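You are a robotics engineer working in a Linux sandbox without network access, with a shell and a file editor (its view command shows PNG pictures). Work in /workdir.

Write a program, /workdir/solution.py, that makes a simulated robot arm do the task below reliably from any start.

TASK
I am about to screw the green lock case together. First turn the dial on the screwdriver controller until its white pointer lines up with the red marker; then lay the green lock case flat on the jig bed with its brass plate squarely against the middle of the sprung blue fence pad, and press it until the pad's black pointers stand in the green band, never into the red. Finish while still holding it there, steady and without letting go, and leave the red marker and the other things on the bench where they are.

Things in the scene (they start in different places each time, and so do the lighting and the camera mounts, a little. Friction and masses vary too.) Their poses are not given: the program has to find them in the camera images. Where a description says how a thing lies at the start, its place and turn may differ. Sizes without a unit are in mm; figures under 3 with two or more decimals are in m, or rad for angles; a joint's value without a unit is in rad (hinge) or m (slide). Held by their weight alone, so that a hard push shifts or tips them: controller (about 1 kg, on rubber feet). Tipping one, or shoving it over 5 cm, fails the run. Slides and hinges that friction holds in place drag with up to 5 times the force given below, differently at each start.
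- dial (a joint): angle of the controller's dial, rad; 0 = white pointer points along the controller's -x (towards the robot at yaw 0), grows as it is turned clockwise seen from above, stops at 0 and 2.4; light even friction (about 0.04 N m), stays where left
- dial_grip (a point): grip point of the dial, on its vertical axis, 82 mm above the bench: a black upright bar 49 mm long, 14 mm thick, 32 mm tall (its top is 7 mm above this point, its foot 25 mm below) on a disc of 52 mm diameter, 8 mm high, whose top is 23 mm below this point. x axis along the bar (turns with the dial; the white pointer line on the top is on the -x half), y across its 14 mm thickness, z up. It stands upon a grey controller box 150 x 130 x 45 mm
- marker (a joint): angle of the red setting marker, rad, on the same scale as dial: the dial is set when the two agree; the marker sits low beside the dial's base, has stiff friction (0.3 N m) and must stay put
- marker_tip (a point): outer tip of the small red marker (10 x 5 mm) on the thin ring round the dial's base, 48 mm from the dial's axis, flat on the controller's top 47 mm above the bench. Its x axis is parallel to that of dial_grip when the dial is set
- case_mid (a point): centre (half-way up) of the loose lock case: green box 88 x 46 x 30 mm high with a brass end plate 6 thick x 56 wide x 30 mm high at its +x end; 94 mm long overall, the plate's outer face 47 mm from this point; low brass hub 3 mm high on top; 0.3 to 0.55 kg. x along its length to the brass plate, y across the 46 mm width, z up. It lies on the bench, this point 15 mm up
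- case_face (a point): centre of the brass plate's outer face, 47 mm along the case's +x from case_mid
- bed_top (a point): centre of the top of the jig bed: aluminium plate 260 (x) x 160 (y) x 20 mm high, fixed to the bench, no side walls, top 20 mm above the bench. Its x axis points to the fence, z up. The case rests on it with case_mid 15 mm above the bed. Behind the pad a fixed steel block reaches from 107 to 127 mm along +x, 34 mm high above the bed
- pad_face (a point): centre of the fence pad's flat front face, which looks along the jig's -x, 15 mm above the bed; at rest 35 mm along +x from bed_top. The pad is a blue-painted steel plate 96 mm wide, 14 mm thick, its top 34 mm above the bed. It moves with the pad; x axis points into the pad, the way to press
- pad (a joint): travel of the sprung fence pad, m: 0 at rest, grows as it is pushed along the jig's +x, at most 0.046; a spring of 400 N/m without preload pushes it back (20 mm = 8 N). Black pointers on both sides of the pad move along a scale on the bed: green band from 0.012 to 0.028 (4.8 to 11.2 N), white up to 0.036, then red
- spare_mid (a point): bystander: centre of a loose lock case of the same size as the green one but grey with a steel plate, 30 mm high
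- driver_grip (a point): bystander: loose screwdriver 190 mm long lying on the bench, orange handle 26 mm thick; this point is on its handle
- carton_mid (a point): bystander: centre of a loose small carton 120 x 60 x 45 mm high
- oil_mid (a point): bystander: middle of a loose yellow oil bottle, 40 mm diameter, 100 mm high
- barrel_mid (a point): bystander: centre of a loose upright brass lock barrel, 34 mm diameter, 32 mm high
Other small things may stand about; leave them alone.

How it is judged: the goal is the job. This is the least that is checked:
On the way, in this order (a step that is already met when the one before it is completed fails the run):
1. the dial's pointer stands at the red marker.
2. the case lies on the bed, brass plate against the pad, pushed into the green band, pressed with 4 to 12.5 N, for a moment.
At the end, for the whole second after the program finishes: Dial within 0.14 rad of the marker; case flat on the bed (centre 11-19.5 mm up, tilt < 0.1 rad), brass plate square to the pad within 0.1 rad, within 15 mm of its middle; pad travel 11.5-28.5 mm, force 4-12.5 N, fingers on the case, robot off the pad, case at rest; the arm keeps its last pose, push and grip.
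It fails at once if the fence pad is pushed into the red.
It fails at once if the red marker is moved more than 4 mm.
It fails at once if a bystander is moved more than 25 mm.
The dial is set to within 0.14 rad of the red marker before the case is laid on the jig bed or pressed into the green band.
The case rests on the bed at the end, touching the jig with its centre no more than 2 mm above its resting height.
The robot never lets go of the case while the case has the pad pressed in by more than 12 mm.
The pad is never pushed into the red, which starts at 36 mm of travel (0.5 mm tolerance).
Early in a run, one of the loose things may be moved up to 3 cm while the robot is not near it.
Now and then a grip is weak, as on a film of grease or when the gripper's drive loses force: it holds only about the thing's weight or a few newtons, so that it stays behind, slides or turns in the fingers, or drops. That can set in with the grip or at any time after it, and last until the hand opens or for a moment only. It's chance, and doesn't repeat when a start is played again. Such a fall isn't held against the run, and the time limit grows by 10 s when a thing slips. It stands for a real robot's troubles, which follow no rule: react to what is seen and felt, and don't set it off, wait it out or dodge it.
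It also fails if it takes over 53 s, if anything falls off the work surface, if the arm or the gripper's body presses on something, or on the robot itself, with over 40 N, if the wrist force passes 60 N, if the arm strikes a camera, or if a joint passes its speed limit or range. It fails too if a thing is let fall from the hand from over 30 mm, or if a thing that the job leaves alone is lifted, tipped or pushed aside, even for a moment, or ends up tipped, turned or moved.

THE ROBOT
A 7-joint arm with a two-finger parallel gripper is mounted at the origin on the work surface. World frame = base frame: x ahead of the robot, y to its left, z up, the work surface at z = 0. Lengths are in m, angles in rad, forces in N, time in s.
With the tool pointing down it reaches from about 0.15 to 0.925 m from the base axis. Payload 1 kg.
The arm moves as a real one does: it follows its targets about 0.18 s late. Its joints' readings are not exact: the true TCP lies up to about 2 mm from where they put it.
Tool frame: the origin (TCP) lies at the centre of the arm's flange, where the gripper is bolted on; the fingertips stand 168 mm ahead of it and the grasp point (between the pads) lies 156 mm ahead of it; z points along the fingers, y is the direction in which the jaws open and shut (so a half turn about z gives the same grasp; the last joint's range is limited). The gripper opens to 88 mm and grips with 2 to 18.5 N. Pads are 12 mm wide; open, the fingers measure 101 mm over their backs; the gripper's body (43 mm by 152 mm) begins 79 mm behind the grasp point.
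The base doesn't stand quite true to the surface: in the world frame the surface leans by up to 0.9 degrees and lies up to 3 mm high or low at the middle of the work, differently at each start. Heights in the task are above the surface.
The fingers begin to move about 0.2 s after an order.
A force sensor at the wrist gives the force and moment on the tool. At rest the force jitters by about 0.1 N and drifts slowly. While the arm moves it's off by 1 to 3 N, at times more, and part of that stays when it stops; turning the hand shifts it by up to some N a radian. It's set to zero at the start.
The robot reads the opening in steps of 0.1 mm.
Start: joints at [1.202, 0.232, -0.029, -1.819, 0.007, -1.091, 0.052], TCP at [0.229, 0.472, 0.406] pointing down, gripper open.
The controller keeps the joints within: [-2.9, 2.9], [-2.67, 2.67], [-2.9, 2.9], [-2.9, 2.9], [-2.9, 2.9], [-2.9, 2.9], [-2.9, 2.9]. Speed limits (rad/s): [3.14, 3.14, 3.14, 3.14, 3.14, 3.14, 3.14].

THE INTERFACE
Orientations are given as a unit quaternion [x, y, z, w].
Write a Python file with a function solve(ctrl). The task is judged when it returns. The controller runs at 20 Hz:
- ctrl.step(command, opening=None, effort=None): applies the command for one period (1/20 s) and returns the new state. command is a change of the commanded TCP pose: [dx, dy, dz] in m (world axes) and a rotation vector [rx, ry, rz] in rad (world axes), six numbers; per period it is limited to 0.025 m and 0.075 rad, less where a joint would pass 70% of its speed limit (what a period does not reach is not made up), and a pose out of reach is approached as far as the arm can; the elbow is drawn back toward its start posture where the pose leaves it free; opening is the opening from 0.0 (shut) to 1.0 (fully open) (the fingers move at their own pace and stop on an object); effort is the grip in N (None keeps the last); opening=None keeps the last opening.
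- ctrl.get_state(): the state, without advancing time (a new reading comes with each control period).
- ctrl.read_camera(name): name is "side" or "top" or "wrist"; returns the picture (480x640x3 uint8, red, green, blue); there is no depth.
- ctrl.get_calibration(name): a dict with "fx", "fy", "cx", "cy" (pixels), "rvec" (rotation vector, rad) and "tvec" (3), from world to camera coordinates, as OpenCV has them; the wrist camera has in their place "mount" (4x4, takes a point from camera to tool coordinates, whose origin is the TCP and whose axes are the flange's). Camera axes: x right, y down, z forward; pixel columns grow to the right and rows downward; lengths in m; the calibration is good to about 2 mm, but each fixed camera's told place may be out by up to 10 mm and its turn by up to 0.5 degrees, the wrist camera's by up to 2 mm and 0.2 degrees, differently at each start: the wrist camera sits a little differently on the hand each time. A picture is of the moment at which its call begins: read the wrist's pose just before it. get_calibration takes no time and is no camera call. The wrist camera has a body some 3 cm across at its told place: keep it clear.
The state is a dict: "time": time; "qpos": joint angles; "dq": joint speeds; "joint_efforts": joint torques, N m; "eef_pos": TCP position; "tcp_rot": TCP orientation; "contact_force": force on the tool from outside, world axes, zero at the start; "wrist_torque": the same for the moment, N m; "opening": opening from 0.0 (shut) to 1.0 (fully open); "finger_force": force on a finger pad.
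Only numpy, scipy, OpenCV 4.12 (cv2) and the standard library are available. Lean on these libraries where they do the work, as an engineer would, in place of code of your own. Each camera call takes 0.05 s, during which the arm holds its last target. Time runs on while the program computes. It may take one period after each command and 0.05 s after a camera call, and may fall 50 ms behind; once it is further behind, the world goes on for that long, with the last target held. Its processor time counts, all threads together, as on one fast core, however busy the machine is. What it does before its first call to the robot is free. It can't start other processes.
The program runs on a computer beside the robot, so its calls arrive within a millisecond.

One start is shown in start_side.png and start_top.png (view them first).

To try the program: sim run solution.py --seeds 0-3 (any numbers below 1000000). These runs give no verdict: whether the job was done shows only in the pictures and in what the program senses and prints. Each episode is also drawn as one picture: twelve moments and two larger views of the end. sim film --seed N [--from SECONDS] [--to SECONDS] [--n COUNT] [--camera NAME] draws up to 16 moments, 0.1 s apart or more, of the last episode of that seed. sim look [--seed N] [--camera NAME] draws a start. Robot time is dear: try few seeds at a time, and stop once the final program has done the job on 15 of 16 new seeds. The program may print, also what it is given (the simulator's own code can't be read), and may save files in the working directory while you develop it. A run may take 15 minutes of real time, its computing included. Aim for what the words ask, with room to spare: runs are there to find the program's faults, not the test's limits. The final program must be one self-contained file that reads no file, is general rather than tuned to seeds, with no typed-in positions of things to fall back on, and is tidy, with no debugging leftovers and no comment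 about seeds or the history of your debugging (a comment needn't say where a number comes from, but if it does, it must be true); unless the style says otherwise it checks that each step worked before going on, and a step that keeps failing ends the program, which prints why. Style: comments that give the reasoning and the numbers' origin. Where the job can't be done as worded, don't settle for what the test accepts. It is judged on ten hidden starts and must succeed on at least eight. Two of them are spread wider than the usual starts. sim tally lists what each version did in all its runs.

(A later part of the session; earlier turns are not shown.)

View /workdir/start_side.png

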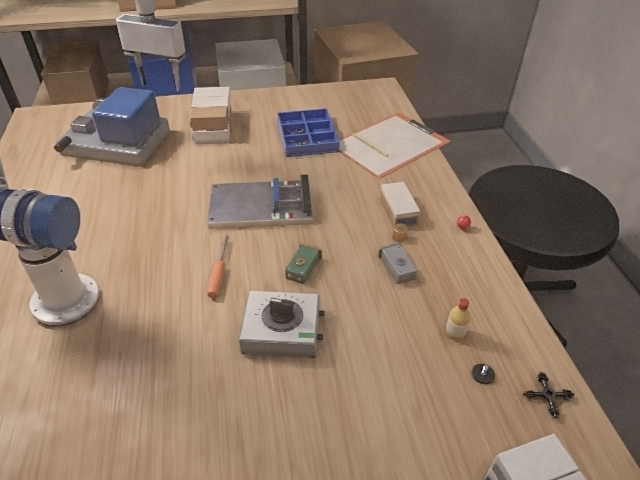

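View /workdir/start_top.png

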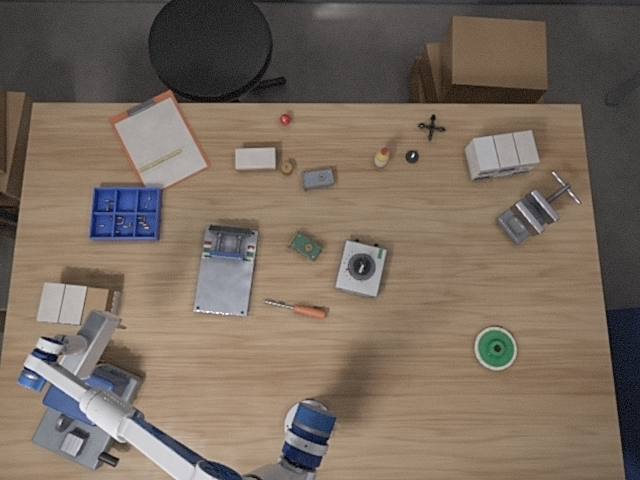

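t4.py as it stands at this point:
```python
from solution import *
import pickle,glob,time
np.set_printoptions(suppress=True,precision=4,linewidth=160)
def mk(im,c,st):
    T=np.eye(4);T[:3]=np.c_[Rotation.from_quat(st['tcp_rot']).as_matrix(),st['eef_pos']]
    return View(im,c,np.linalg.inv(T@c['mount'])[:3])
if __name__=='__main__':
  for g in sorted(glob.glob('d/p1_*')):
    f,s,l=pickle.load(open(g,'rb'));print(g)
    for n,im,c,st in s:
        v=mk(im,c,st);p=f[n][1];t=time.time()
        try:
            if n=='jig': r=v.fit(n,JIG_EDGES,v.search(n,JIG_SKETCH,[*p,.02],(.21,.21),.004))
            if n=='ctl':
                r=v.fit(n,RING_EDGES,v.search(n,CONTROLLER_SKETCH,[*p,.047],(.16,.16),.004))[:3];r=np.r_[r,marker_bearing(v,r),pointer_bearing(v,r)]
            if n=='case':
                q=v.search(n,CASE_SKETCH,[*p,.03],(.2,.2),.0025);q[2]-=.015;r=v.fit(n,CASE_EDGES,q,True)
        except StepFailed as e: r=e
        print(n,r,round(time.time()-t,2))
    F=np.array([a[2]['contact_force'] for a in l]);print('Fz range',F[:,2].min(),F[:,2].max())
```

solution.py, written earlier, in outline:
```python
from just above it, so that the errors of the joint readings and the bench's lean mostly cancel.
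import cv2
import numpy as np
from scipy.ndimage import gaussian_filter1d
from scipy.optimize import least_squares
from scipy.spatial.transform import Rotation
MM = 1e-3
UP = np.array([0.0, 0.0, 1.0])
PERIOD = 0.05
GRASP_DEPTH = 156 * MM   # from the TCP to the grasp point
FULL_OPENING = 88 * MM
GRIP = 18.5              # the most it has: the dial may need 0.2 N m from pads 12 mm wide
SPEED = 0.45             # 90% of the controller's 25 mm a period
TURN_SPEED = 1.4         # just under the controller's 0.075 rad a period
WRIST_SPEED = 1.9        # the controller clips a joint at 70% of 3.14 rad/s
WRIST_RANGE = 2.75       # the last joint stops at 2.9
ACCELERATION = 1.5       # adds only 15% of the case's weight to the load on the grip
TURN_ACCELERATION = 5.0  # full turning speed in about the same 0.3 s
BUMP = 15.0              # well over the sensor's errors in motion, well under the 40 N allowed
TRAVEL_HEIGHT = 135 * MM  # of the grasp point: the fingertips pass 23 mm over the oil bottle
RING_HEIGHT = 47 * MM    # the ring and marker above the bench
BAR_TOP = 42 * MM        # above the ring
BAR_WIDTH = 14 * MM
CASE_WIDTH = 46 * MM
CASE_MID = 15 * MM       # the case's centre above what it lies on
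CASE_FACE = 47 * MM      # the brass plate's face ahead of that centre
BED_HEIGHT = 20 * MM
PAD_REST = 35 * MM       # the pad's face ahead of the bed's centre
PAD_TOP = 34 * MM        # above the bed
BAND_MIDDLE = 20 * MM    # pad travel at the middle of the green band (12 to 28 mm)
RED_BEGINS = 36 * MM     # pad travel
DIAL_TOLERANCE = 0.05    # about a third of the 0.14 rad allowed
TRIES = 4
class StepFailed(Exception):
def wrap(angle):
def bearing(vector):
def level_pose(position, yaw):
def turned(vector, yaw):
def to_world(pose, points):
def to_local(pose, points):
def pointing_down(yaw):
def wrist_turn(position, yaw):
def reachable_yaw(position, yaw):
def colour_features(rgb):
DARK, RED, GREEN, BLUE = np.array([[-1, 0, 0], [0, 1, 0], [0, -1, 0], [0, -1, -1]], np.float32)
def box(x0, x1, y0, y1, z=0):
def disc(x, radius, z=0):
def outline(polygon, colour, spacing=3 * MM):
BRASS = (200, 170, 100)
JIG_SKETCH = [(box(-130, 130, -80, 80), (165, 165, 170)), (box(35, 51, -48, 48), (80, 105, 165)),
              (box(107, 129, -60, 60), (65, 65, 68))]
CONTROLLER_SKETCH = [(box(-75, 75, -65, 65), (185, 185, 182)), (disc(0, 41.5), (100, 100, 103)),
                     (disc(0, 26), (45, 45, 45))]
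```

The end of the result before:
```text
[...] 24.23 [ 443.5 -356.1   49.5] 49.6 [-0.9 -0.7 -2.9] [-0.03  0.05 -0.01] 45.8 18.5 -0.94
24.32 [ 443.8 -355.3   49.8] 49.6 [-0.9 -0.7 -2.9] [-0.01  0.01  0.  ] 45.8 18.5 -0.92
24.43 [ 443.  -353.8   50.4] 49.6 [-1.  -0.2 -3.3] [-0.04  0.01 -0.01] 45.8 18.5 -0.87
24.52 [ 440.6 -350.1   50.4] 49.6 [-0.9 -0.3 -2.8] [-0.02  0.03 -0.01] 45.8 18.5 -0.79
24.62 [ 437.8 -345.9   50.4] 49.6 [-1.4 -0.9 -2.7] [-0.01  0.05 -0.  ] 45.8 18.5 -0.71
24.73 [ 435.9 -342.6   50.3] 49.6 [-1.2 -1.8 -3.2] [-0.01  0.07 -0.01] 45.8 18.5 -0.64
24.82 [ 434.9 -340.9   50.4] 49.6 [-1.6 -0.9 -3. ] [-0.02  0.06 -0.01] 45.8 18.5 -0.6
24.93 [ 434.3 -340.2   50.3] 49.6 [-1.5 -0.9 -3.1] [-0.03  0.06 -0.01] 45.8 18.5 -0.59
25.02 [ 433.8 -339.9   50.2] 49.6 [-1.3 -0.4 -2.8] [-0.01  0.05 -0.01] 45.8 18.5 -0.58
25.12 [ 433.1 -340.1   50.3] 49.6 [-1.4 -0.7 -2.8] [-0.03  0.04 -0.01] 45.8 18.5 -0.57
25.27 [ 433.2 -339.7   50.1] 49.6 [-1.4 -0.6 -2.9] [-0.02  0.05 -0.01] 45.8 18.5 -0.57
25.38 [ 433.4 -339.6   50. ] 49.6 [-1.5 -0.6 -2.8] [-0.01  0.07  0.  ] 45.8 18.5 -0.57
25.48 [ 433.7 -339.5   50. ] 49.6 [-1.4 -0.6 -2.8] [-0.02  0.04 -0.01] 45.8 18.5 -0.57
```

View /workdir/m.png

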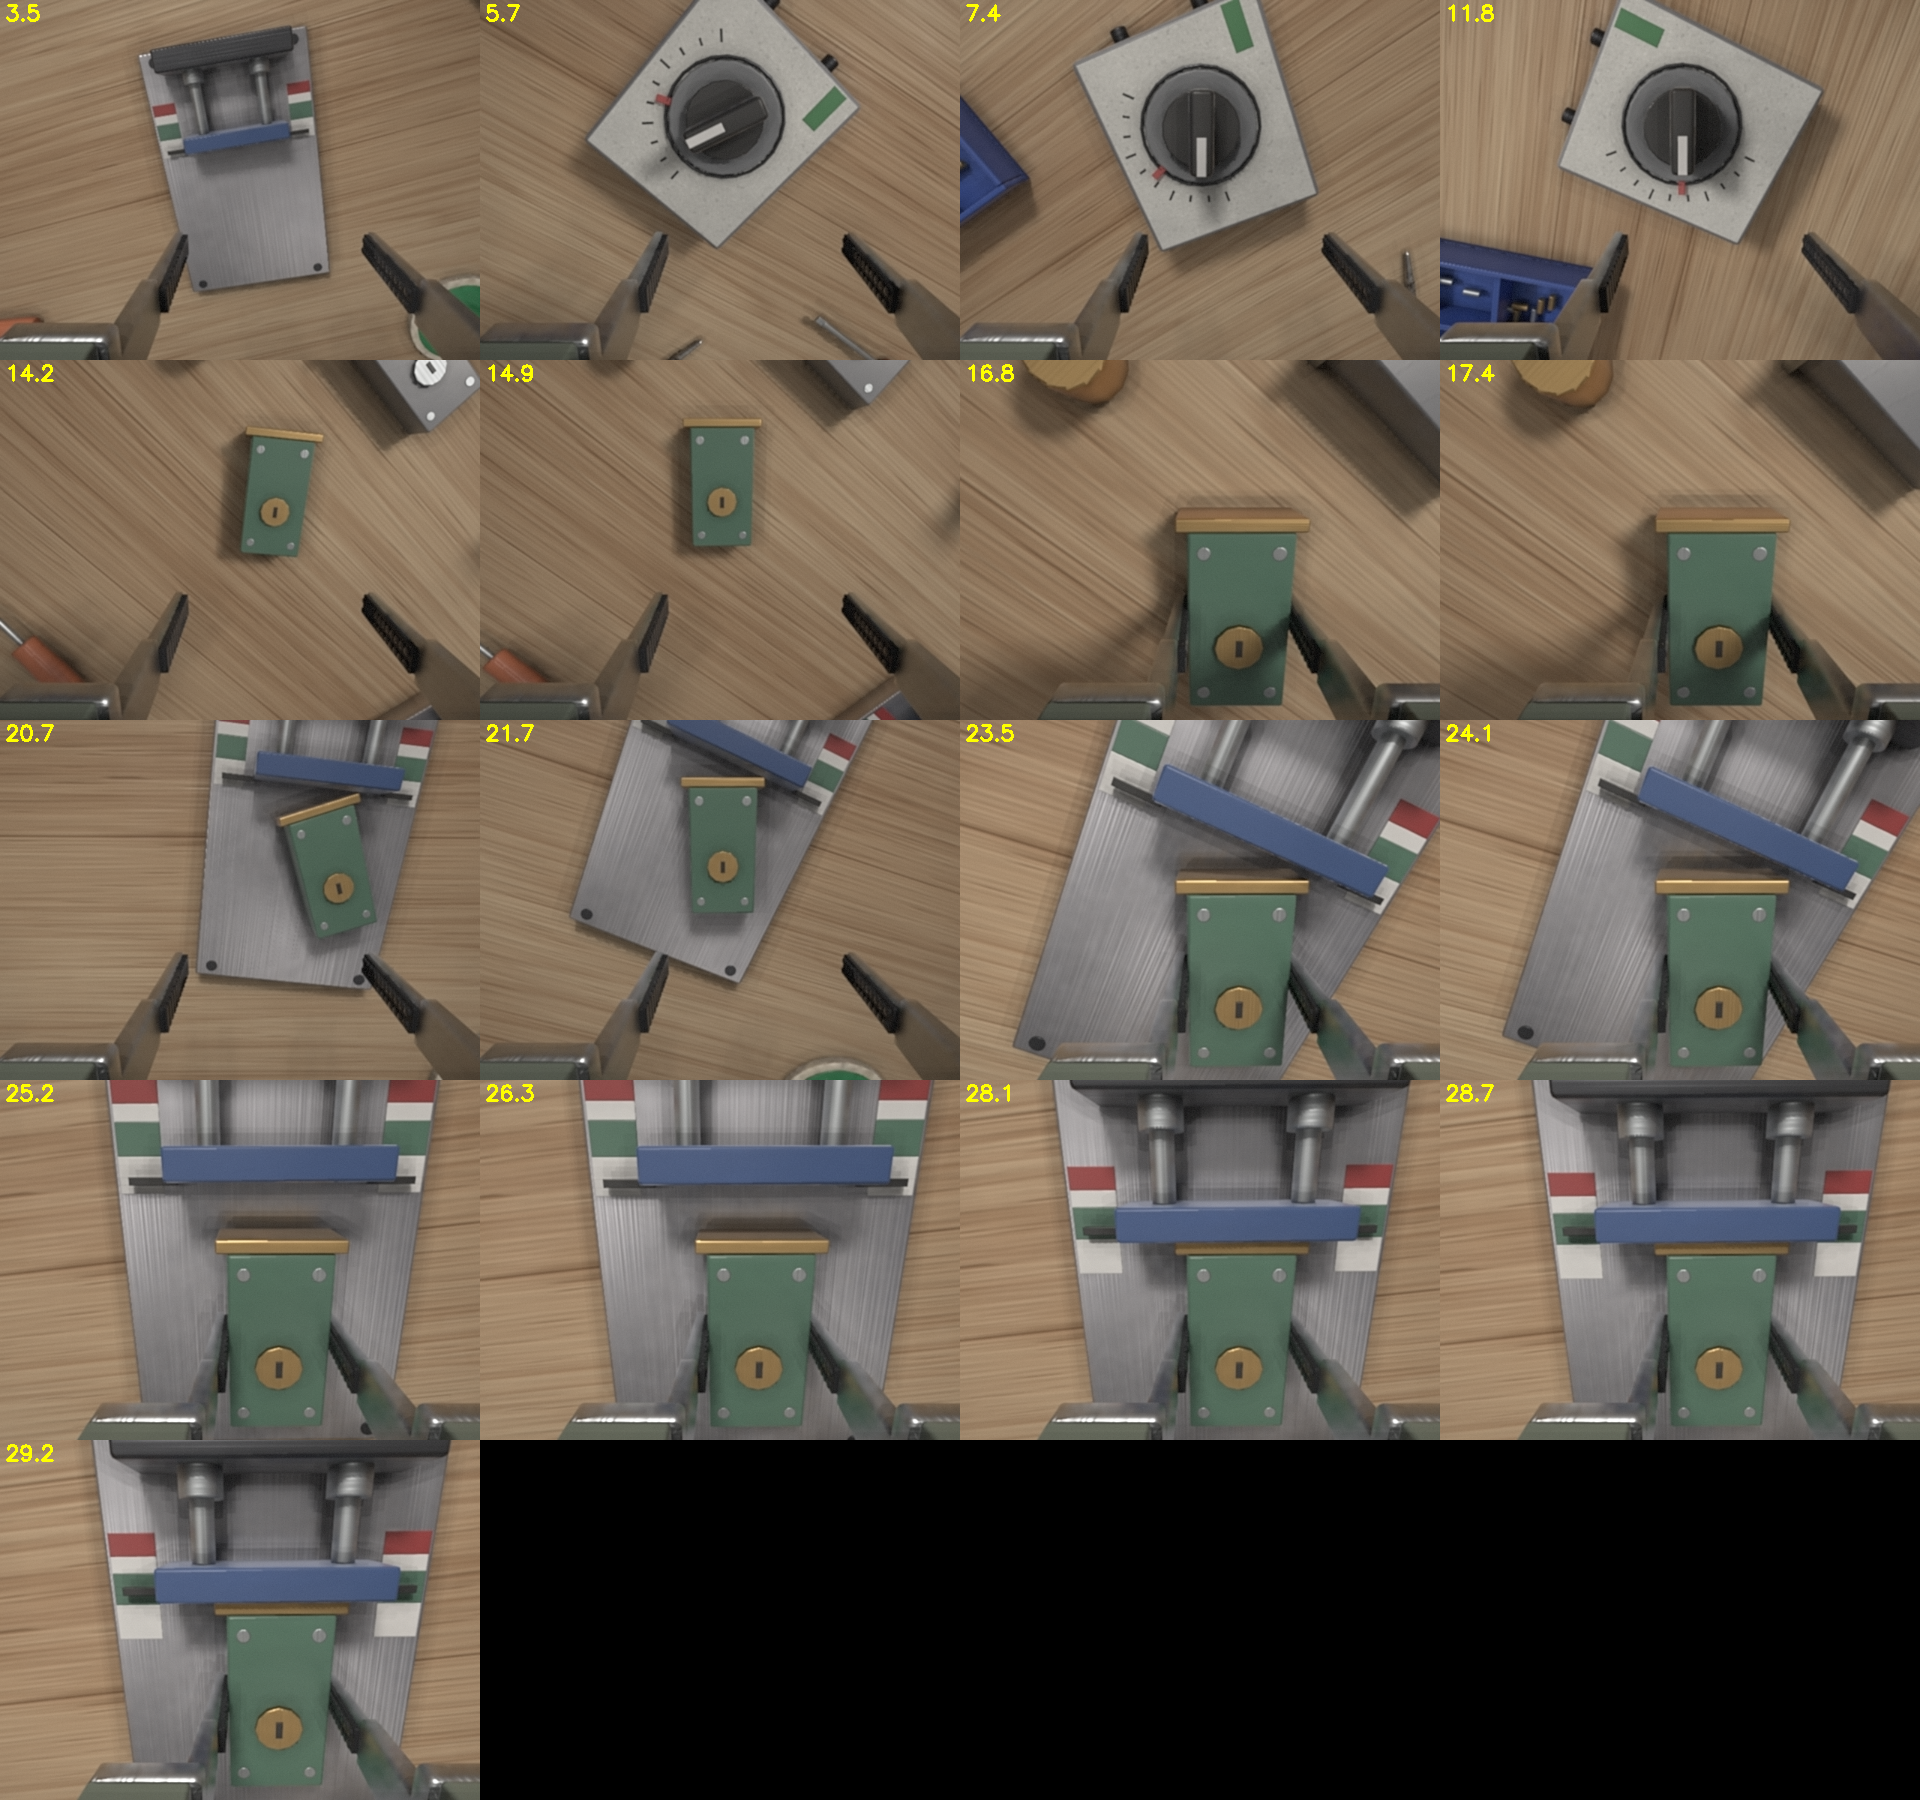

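```bash
cd /workdir; cat > t6.py <<'E'
from t4 import *
for tag in (37440,11431,27068):
    log,pics,ev=pickle.load(open(f'd/run_{tag}.pkl','rb'))
    R=Rotation.from_quat(pics[0][3]['tcp_rot']);out=[]
    for c,o,s in log:
        R=Rotation.from_rotvec(c[3:])*R
        if s['opening']<.2 and s['time']<11: out.append(((Rotation.from_quat(s['tcp_rot'])*R.inv()).as_rotvec()[2],s['wrist_torque'][2]))
    print(tag,np.array(out)[[1,-14,-10,-7,-5,-3,-1]].T,[ (round(t,1),x) for t,n,x in ev if n=='read' and not isinstance(x,str)])
log,pics,ev=pickle.load(open('d/run_29598.pkl','rb'))
ims=[]
for n,im,c,st in (pics[-7],pics[-6],pics[-1]):
    f=colour_features(im)@GREEN
    ims.append(np.vstack([im[...,::-1],cv2.cvtColor(np.uint8(np.clip(128+f*300,0,255)),cv2.COLOR_GRAY2BGR)]))
cv2.imwrite('m.png',np.hstack(ims))
E
python3 t6.py
```

View /workdir/m.png

```text
37440 [[ 0.      0.1405  0.0291  0.0076  0.0031  0.0012  0.0005]
 [-0.0119  0.1833  0.1606  0.1265  0.1195  0.096   0.0957]] [(4.5, array([ 0.5765, -0.3256,  0.0479, -3.0259, -1.2752])), (6.0, array([ 0.5783, -0.323 ,  0.0477, -3.0272, -1.2719])), (10.9, array([ 0.5795, -0.3264,  0.0477,  1.9917, -0.0683])), (14.7, array([ 0.5783, -0.3265,  0.0477,  1.9258, -0.0173]))]
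11431 [[-0.      0.1382  0.0283  0.0071  0.0031  0.0016  0.0009]
 [-0.0459  0.1179  0.1288  0.1026  0.1098  0.1172  0.1086]] [(5.5, array([ 0.5921,  0.203 ,  0.0496,  2.5317, -0.9976])), (7.1, array([ 0.5957,  0.2015,  0.0498,  2.5275, -0.9932])), (11.8, array([ 0.5914,  0.1997,  0.0498,  1.5388, -0.0494]))]
27068 [[-0.0001  0.1431  0.0293  0.0063  0.0024  0.0011  0.0005]
 [-0.0203  0.1102  0.1034  0.0888  0.0782  0.0905  0.093 ]] [(5.7, array([ 0.4974,  0.31  ,  0.0506,  2.5591, -0.7646])), (7.4, array([ 0.4977,  0.3101,  0.0506,  2.5602, -0.7621])), (11.8, array([ 0.4974,  0.3098,  0.0505,  1.8004, -0.0072]))]
```

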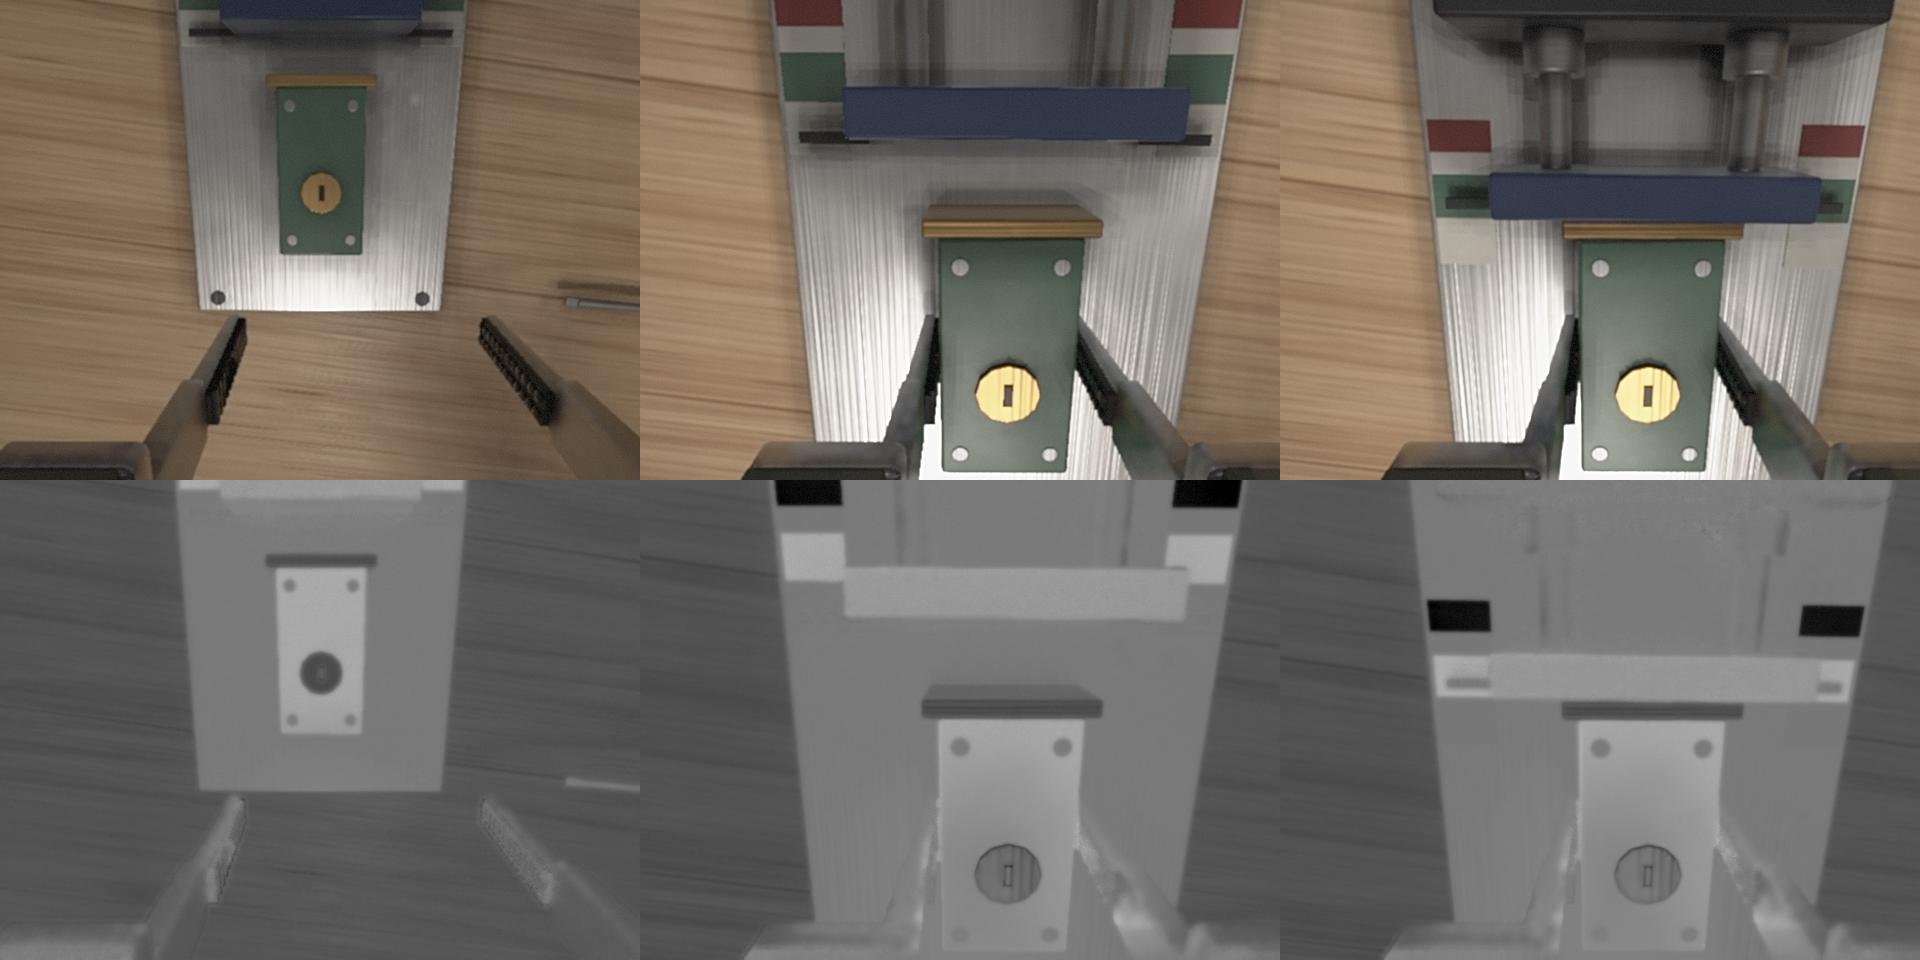

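```bash
cd /workdir; cat > t7.py <<'E'
from t4 import *
import solution
data=[]
for g in sorted(glob.glob('d/run_*')):
    log,pics,ev=pickle.load(open(g,'rb'))
    for n,im,c,st in pics:
        f=[x for t,k,x in ev if k=='fit' and not isinstance(x,str) and abs(t-st['time'])<.03]
        if f and st['time']>[t for t,k,x in ev if k=='pick'][0]+.1: data.append((g[6:-4],st,mk(im,c,st),f[0]))
acc=[]
for g,st,v,p in data:
    if st['opening']>.9:
        p=v.fit('',CASE_EDGES,np.r_[p[:4],0,0]);f,xs,ys=v.plan(level_pose(p[:3]+.015*UP,p[3]),(.055,.033),1e-4);acc.append(f)
f=np.mean(acc,0)@GREEN
for b in blobs((f<np.median(f[200:460,650:800])*.5)&(abs(ys[:,None])<.021)&(xs>-.045)&(xs<.039),xs,ys): print(b.mean(0)*1e3,np.sqrt(len(b)/np.pi)*.1)
def d2(x,y,r,z,n):
    a=np.linspace(0,2*np.pi,n,endpoint=False);r=r/np.cos(np.pi/n);return np.c_[x+r*np.cos(a),y+r*np.sin(a),np.full(n,z)]*MM
P=GREEN+.5*DARK
body=outline(box(-47,41,-23,23,15),P)
E=np.vstack([body,outline(d2(-12,0,11,18,24),-P)]+[outline(d2(x,y,2.8,15.5,8),-P) for x in(-39,31.5) for y in(-16,16)])
H=E[(abs(E[:,0,1])<.022)|(E[:,0,0]>.014)|(E[:,0,0]<-.03)]
for g,st,v,p in data:
    held=st['opening']<.9;o=[]
    for M in (CASE_EDGES,H if held else E):
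        q=v.fit('',M,np.r_[p[:4],0,0],.1,1e-4 if held else .1);o.append(np.r_[(q[2]-(st['eef_pos'][2]-.156)*held)*1e3,q[4:]].round(3))
    print(g,round(st['time'],1),held,*o)
E
python3 t7.py
```

```text
[-12.5807  -0.0989] 12.21871048502187
[-38.5979  16.1283] 3.3728912422740045
[ 32.3203 -16.3423] 3.363440701866457
[32.3389 16.1002] 3.253765021397962
[-38.5966 -16.2756] 3.2473999644745
11431 13.0 False [12.58   0.014 -0.008] [13.755 -0.02  -0.04 ]
11431 13.9 False [13.052 -0.01  -0.   ] [14.396 -0.023 -0.022]
11431 15.8 True [-8.027  0.019  0.   ] [-6.489  0.006  0.   ]
11431 16.4 True [-8.667  0.025  0.   ] [-7.504  0.019  0.   ]
11431 18.8 True [-8.215  0.017  0.   ] [-7.583  0.02   0.   ]
11431 20.3 True [-7.923 -0.002  0.   ] [-7.278 -0.001  0.   ]
11431 22.1 True [-7.838 -0.003  0.   ] [-7.17  -0.002  0.   ]
11431 22.5 True [-7.941 -0.001  0.   ] [-7.222 -0.002  0.   ]
1373 20.0 False [11.328 -0.021 -0.015] [12.784 -0.031 -0.036]
1373 21.3 False [10.623 -0.009 -0.031] [12.731 -0.022 -0.001]
1373 23.5 True [-5.282  0.007 -0.   ] [-3.99  -0.002 -0.   ]
1373 24.1 True [-5.313  0.007 -0.   ] [-3.832 -0.004 -0.   ]
1373 27.6 True [-5.075  0.006 -0.   ] [-4.373  0.003 -0.   ]
1373 29.1 True [-4.642  0.014  0.   ] [-3.976  0.011  0.   ]
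1373 31.3 True [-4.531  0.015 -0.   ] [-3.87   0.011  0.   ]
1373 31.7 True [-4.657  0.017  0.   ] [-4.025  0.013  0.   ]
1373 32.2 True [-4.729  0.017  0.   ] [-4.038  0.014  0.   ]
1373 33.1 True [-4.785  0.018  0.   ] [-4.023  0.013  0.   ]
1373 34.1 True [-4.727  0.018  0.   ] [-4.025  0.014  0.   ]
1373 35.0 True [-4.701  0.017  0.   ] [-4.007  0.014  0.   ]
1373 36.0 True [-4.696  0.017  0.   ] [-4.009  0.013  0.   ]
27068 14.2 False [16.916 -0.015  0.026] [18.353 -0.019  0.056]
27068 14.9 False [16.201 -0.011  0.042] [17.827 -0.014  0.07 ]
27068 16.8 True [-8.538 -0.01   0.   ] [-7.926 -0.01   0.   ]
27068 17.4 True [-8.705 -0.01   0.   ] [-8.06  -0.008  0.   ]
27068 20.7 False [33.183 -0.029  0.025] [33.847 -0.019  0.032]
27068 21.7 False [31.607 -0.025  0.013] [32.793 -0.018  0.018]
27068 23.5 True [-8.187 -0.014  0.   ] [-7.413 -0.018  0.   ]
27068 24.1 True [-8.503 -0.01   0.   ] [-7.591 -0.015  0.   ]
27068 25.2 True [-9.244 -0.002  0.   ] [-8.585 -0.003  0.   ]
27068 26.3 True [-8.887 -0.003  0.   ] [-8.411 -0.003  0.   ]
27068 28.1 True [-8.528 -0.006  0.   ] [-7.669 -0.011  0.   ]
27068 28.7 True [-8.59  -0.006  0.   ] [-7.702 -0.011  0.   ]
27068 29.2 True [-8.568 -0.006  0.   ] [-7.493 -0.014  0.   ]
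27122 16.7 False [14.97   0.001  0.026] [16.304 -0.01   0.002]
27122 19.0 True [-3.642  0.033  0.   ] [-3.365  0.012  0.   ]
27122 19.5 True [-5.288  0.009  0.   ] [-3.979  0.02   0.   ]
27122 22.0 True [-5.399  0.025  0.   ] [-4.251  0.017  0.   ]
27122 23.6 True [-5.194  0.016  0.   ] [-4.068  0.011  0.   ]
27122 25.4 True [-5.212  0.016  0.   ] [-4.048  0.011  0.   ]
27122 28.8 False [35.259  0.01  -0.01 ] [38.117 -0.008 -0.008]
27122 29.5 False [35.617  0.008 -0.011] [37.919 -0.014 -0.006]
29598 12.3 False [11.12  -0.023  0.023] [12.991 -0.037  0.032]
29598 13.0 False [10.747 -0.024  0.015] [12.598 -0.034  0.017]
29598 15.0 True [-7.143 -0.017 -0.   ] [-7.019 -0.027 -0.   ]
29598 15.5 True [-7.663 -0.026 -0.   ] [-7.09  -0.028 -0.   ]
29598 18.7 True [-7.71  -0.012  0.   ] [-7.445 -0.01   0.   ]
29598 23.8 False [28.409 -0.006 -0.031] [30.427 -0.011 -0.004]
29598 25.8 True [-5.681  0.039  0.   ] [-5.799  0.011 -0.   ]
29598 26.4 True [-5.935  0.044  0.   ] [-5.95   0.015 -0.   ]
29598 26.8 True [-5.778  0.04   0.   ] [-5.832  0.012 -0.   ]
29598 28.0 True [-5.6    0.041  0.   ] [-5.721  0.01  -0.   ]
29598 29.8 True [-5.688  0.039  0.   ] [-5.751  0.009 -0.   ]
29598 30.2 True [-5.524  0.037  0.   ] [-5.812  0.01  -0.   ]
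37440 16.5 False [12.87  -0.018  0.035] [14.438 -0.012  0.054]
37440 18.6 True [-8.492  0.013  0.   ] [-7.853  0.017  0.   ]
37440 19.2 True [-8.72   0.015  0.   ] [-8.147  0.021  0.   ]
37440 21.6 True [-8.595  0.014  0.   ] [-7.951  0.018  0.   ]
37440 22.8 True [-8.429  0.016  0.   ] [-7.763  0.019  0.   ]
37440 24.6 True [-8.257  0.016  0.   ] [-7.492  0.014  0.   ]
37440 25.1 True [-8.323  0.016  0.   ] [-7.561  0.015  0.   ]
```

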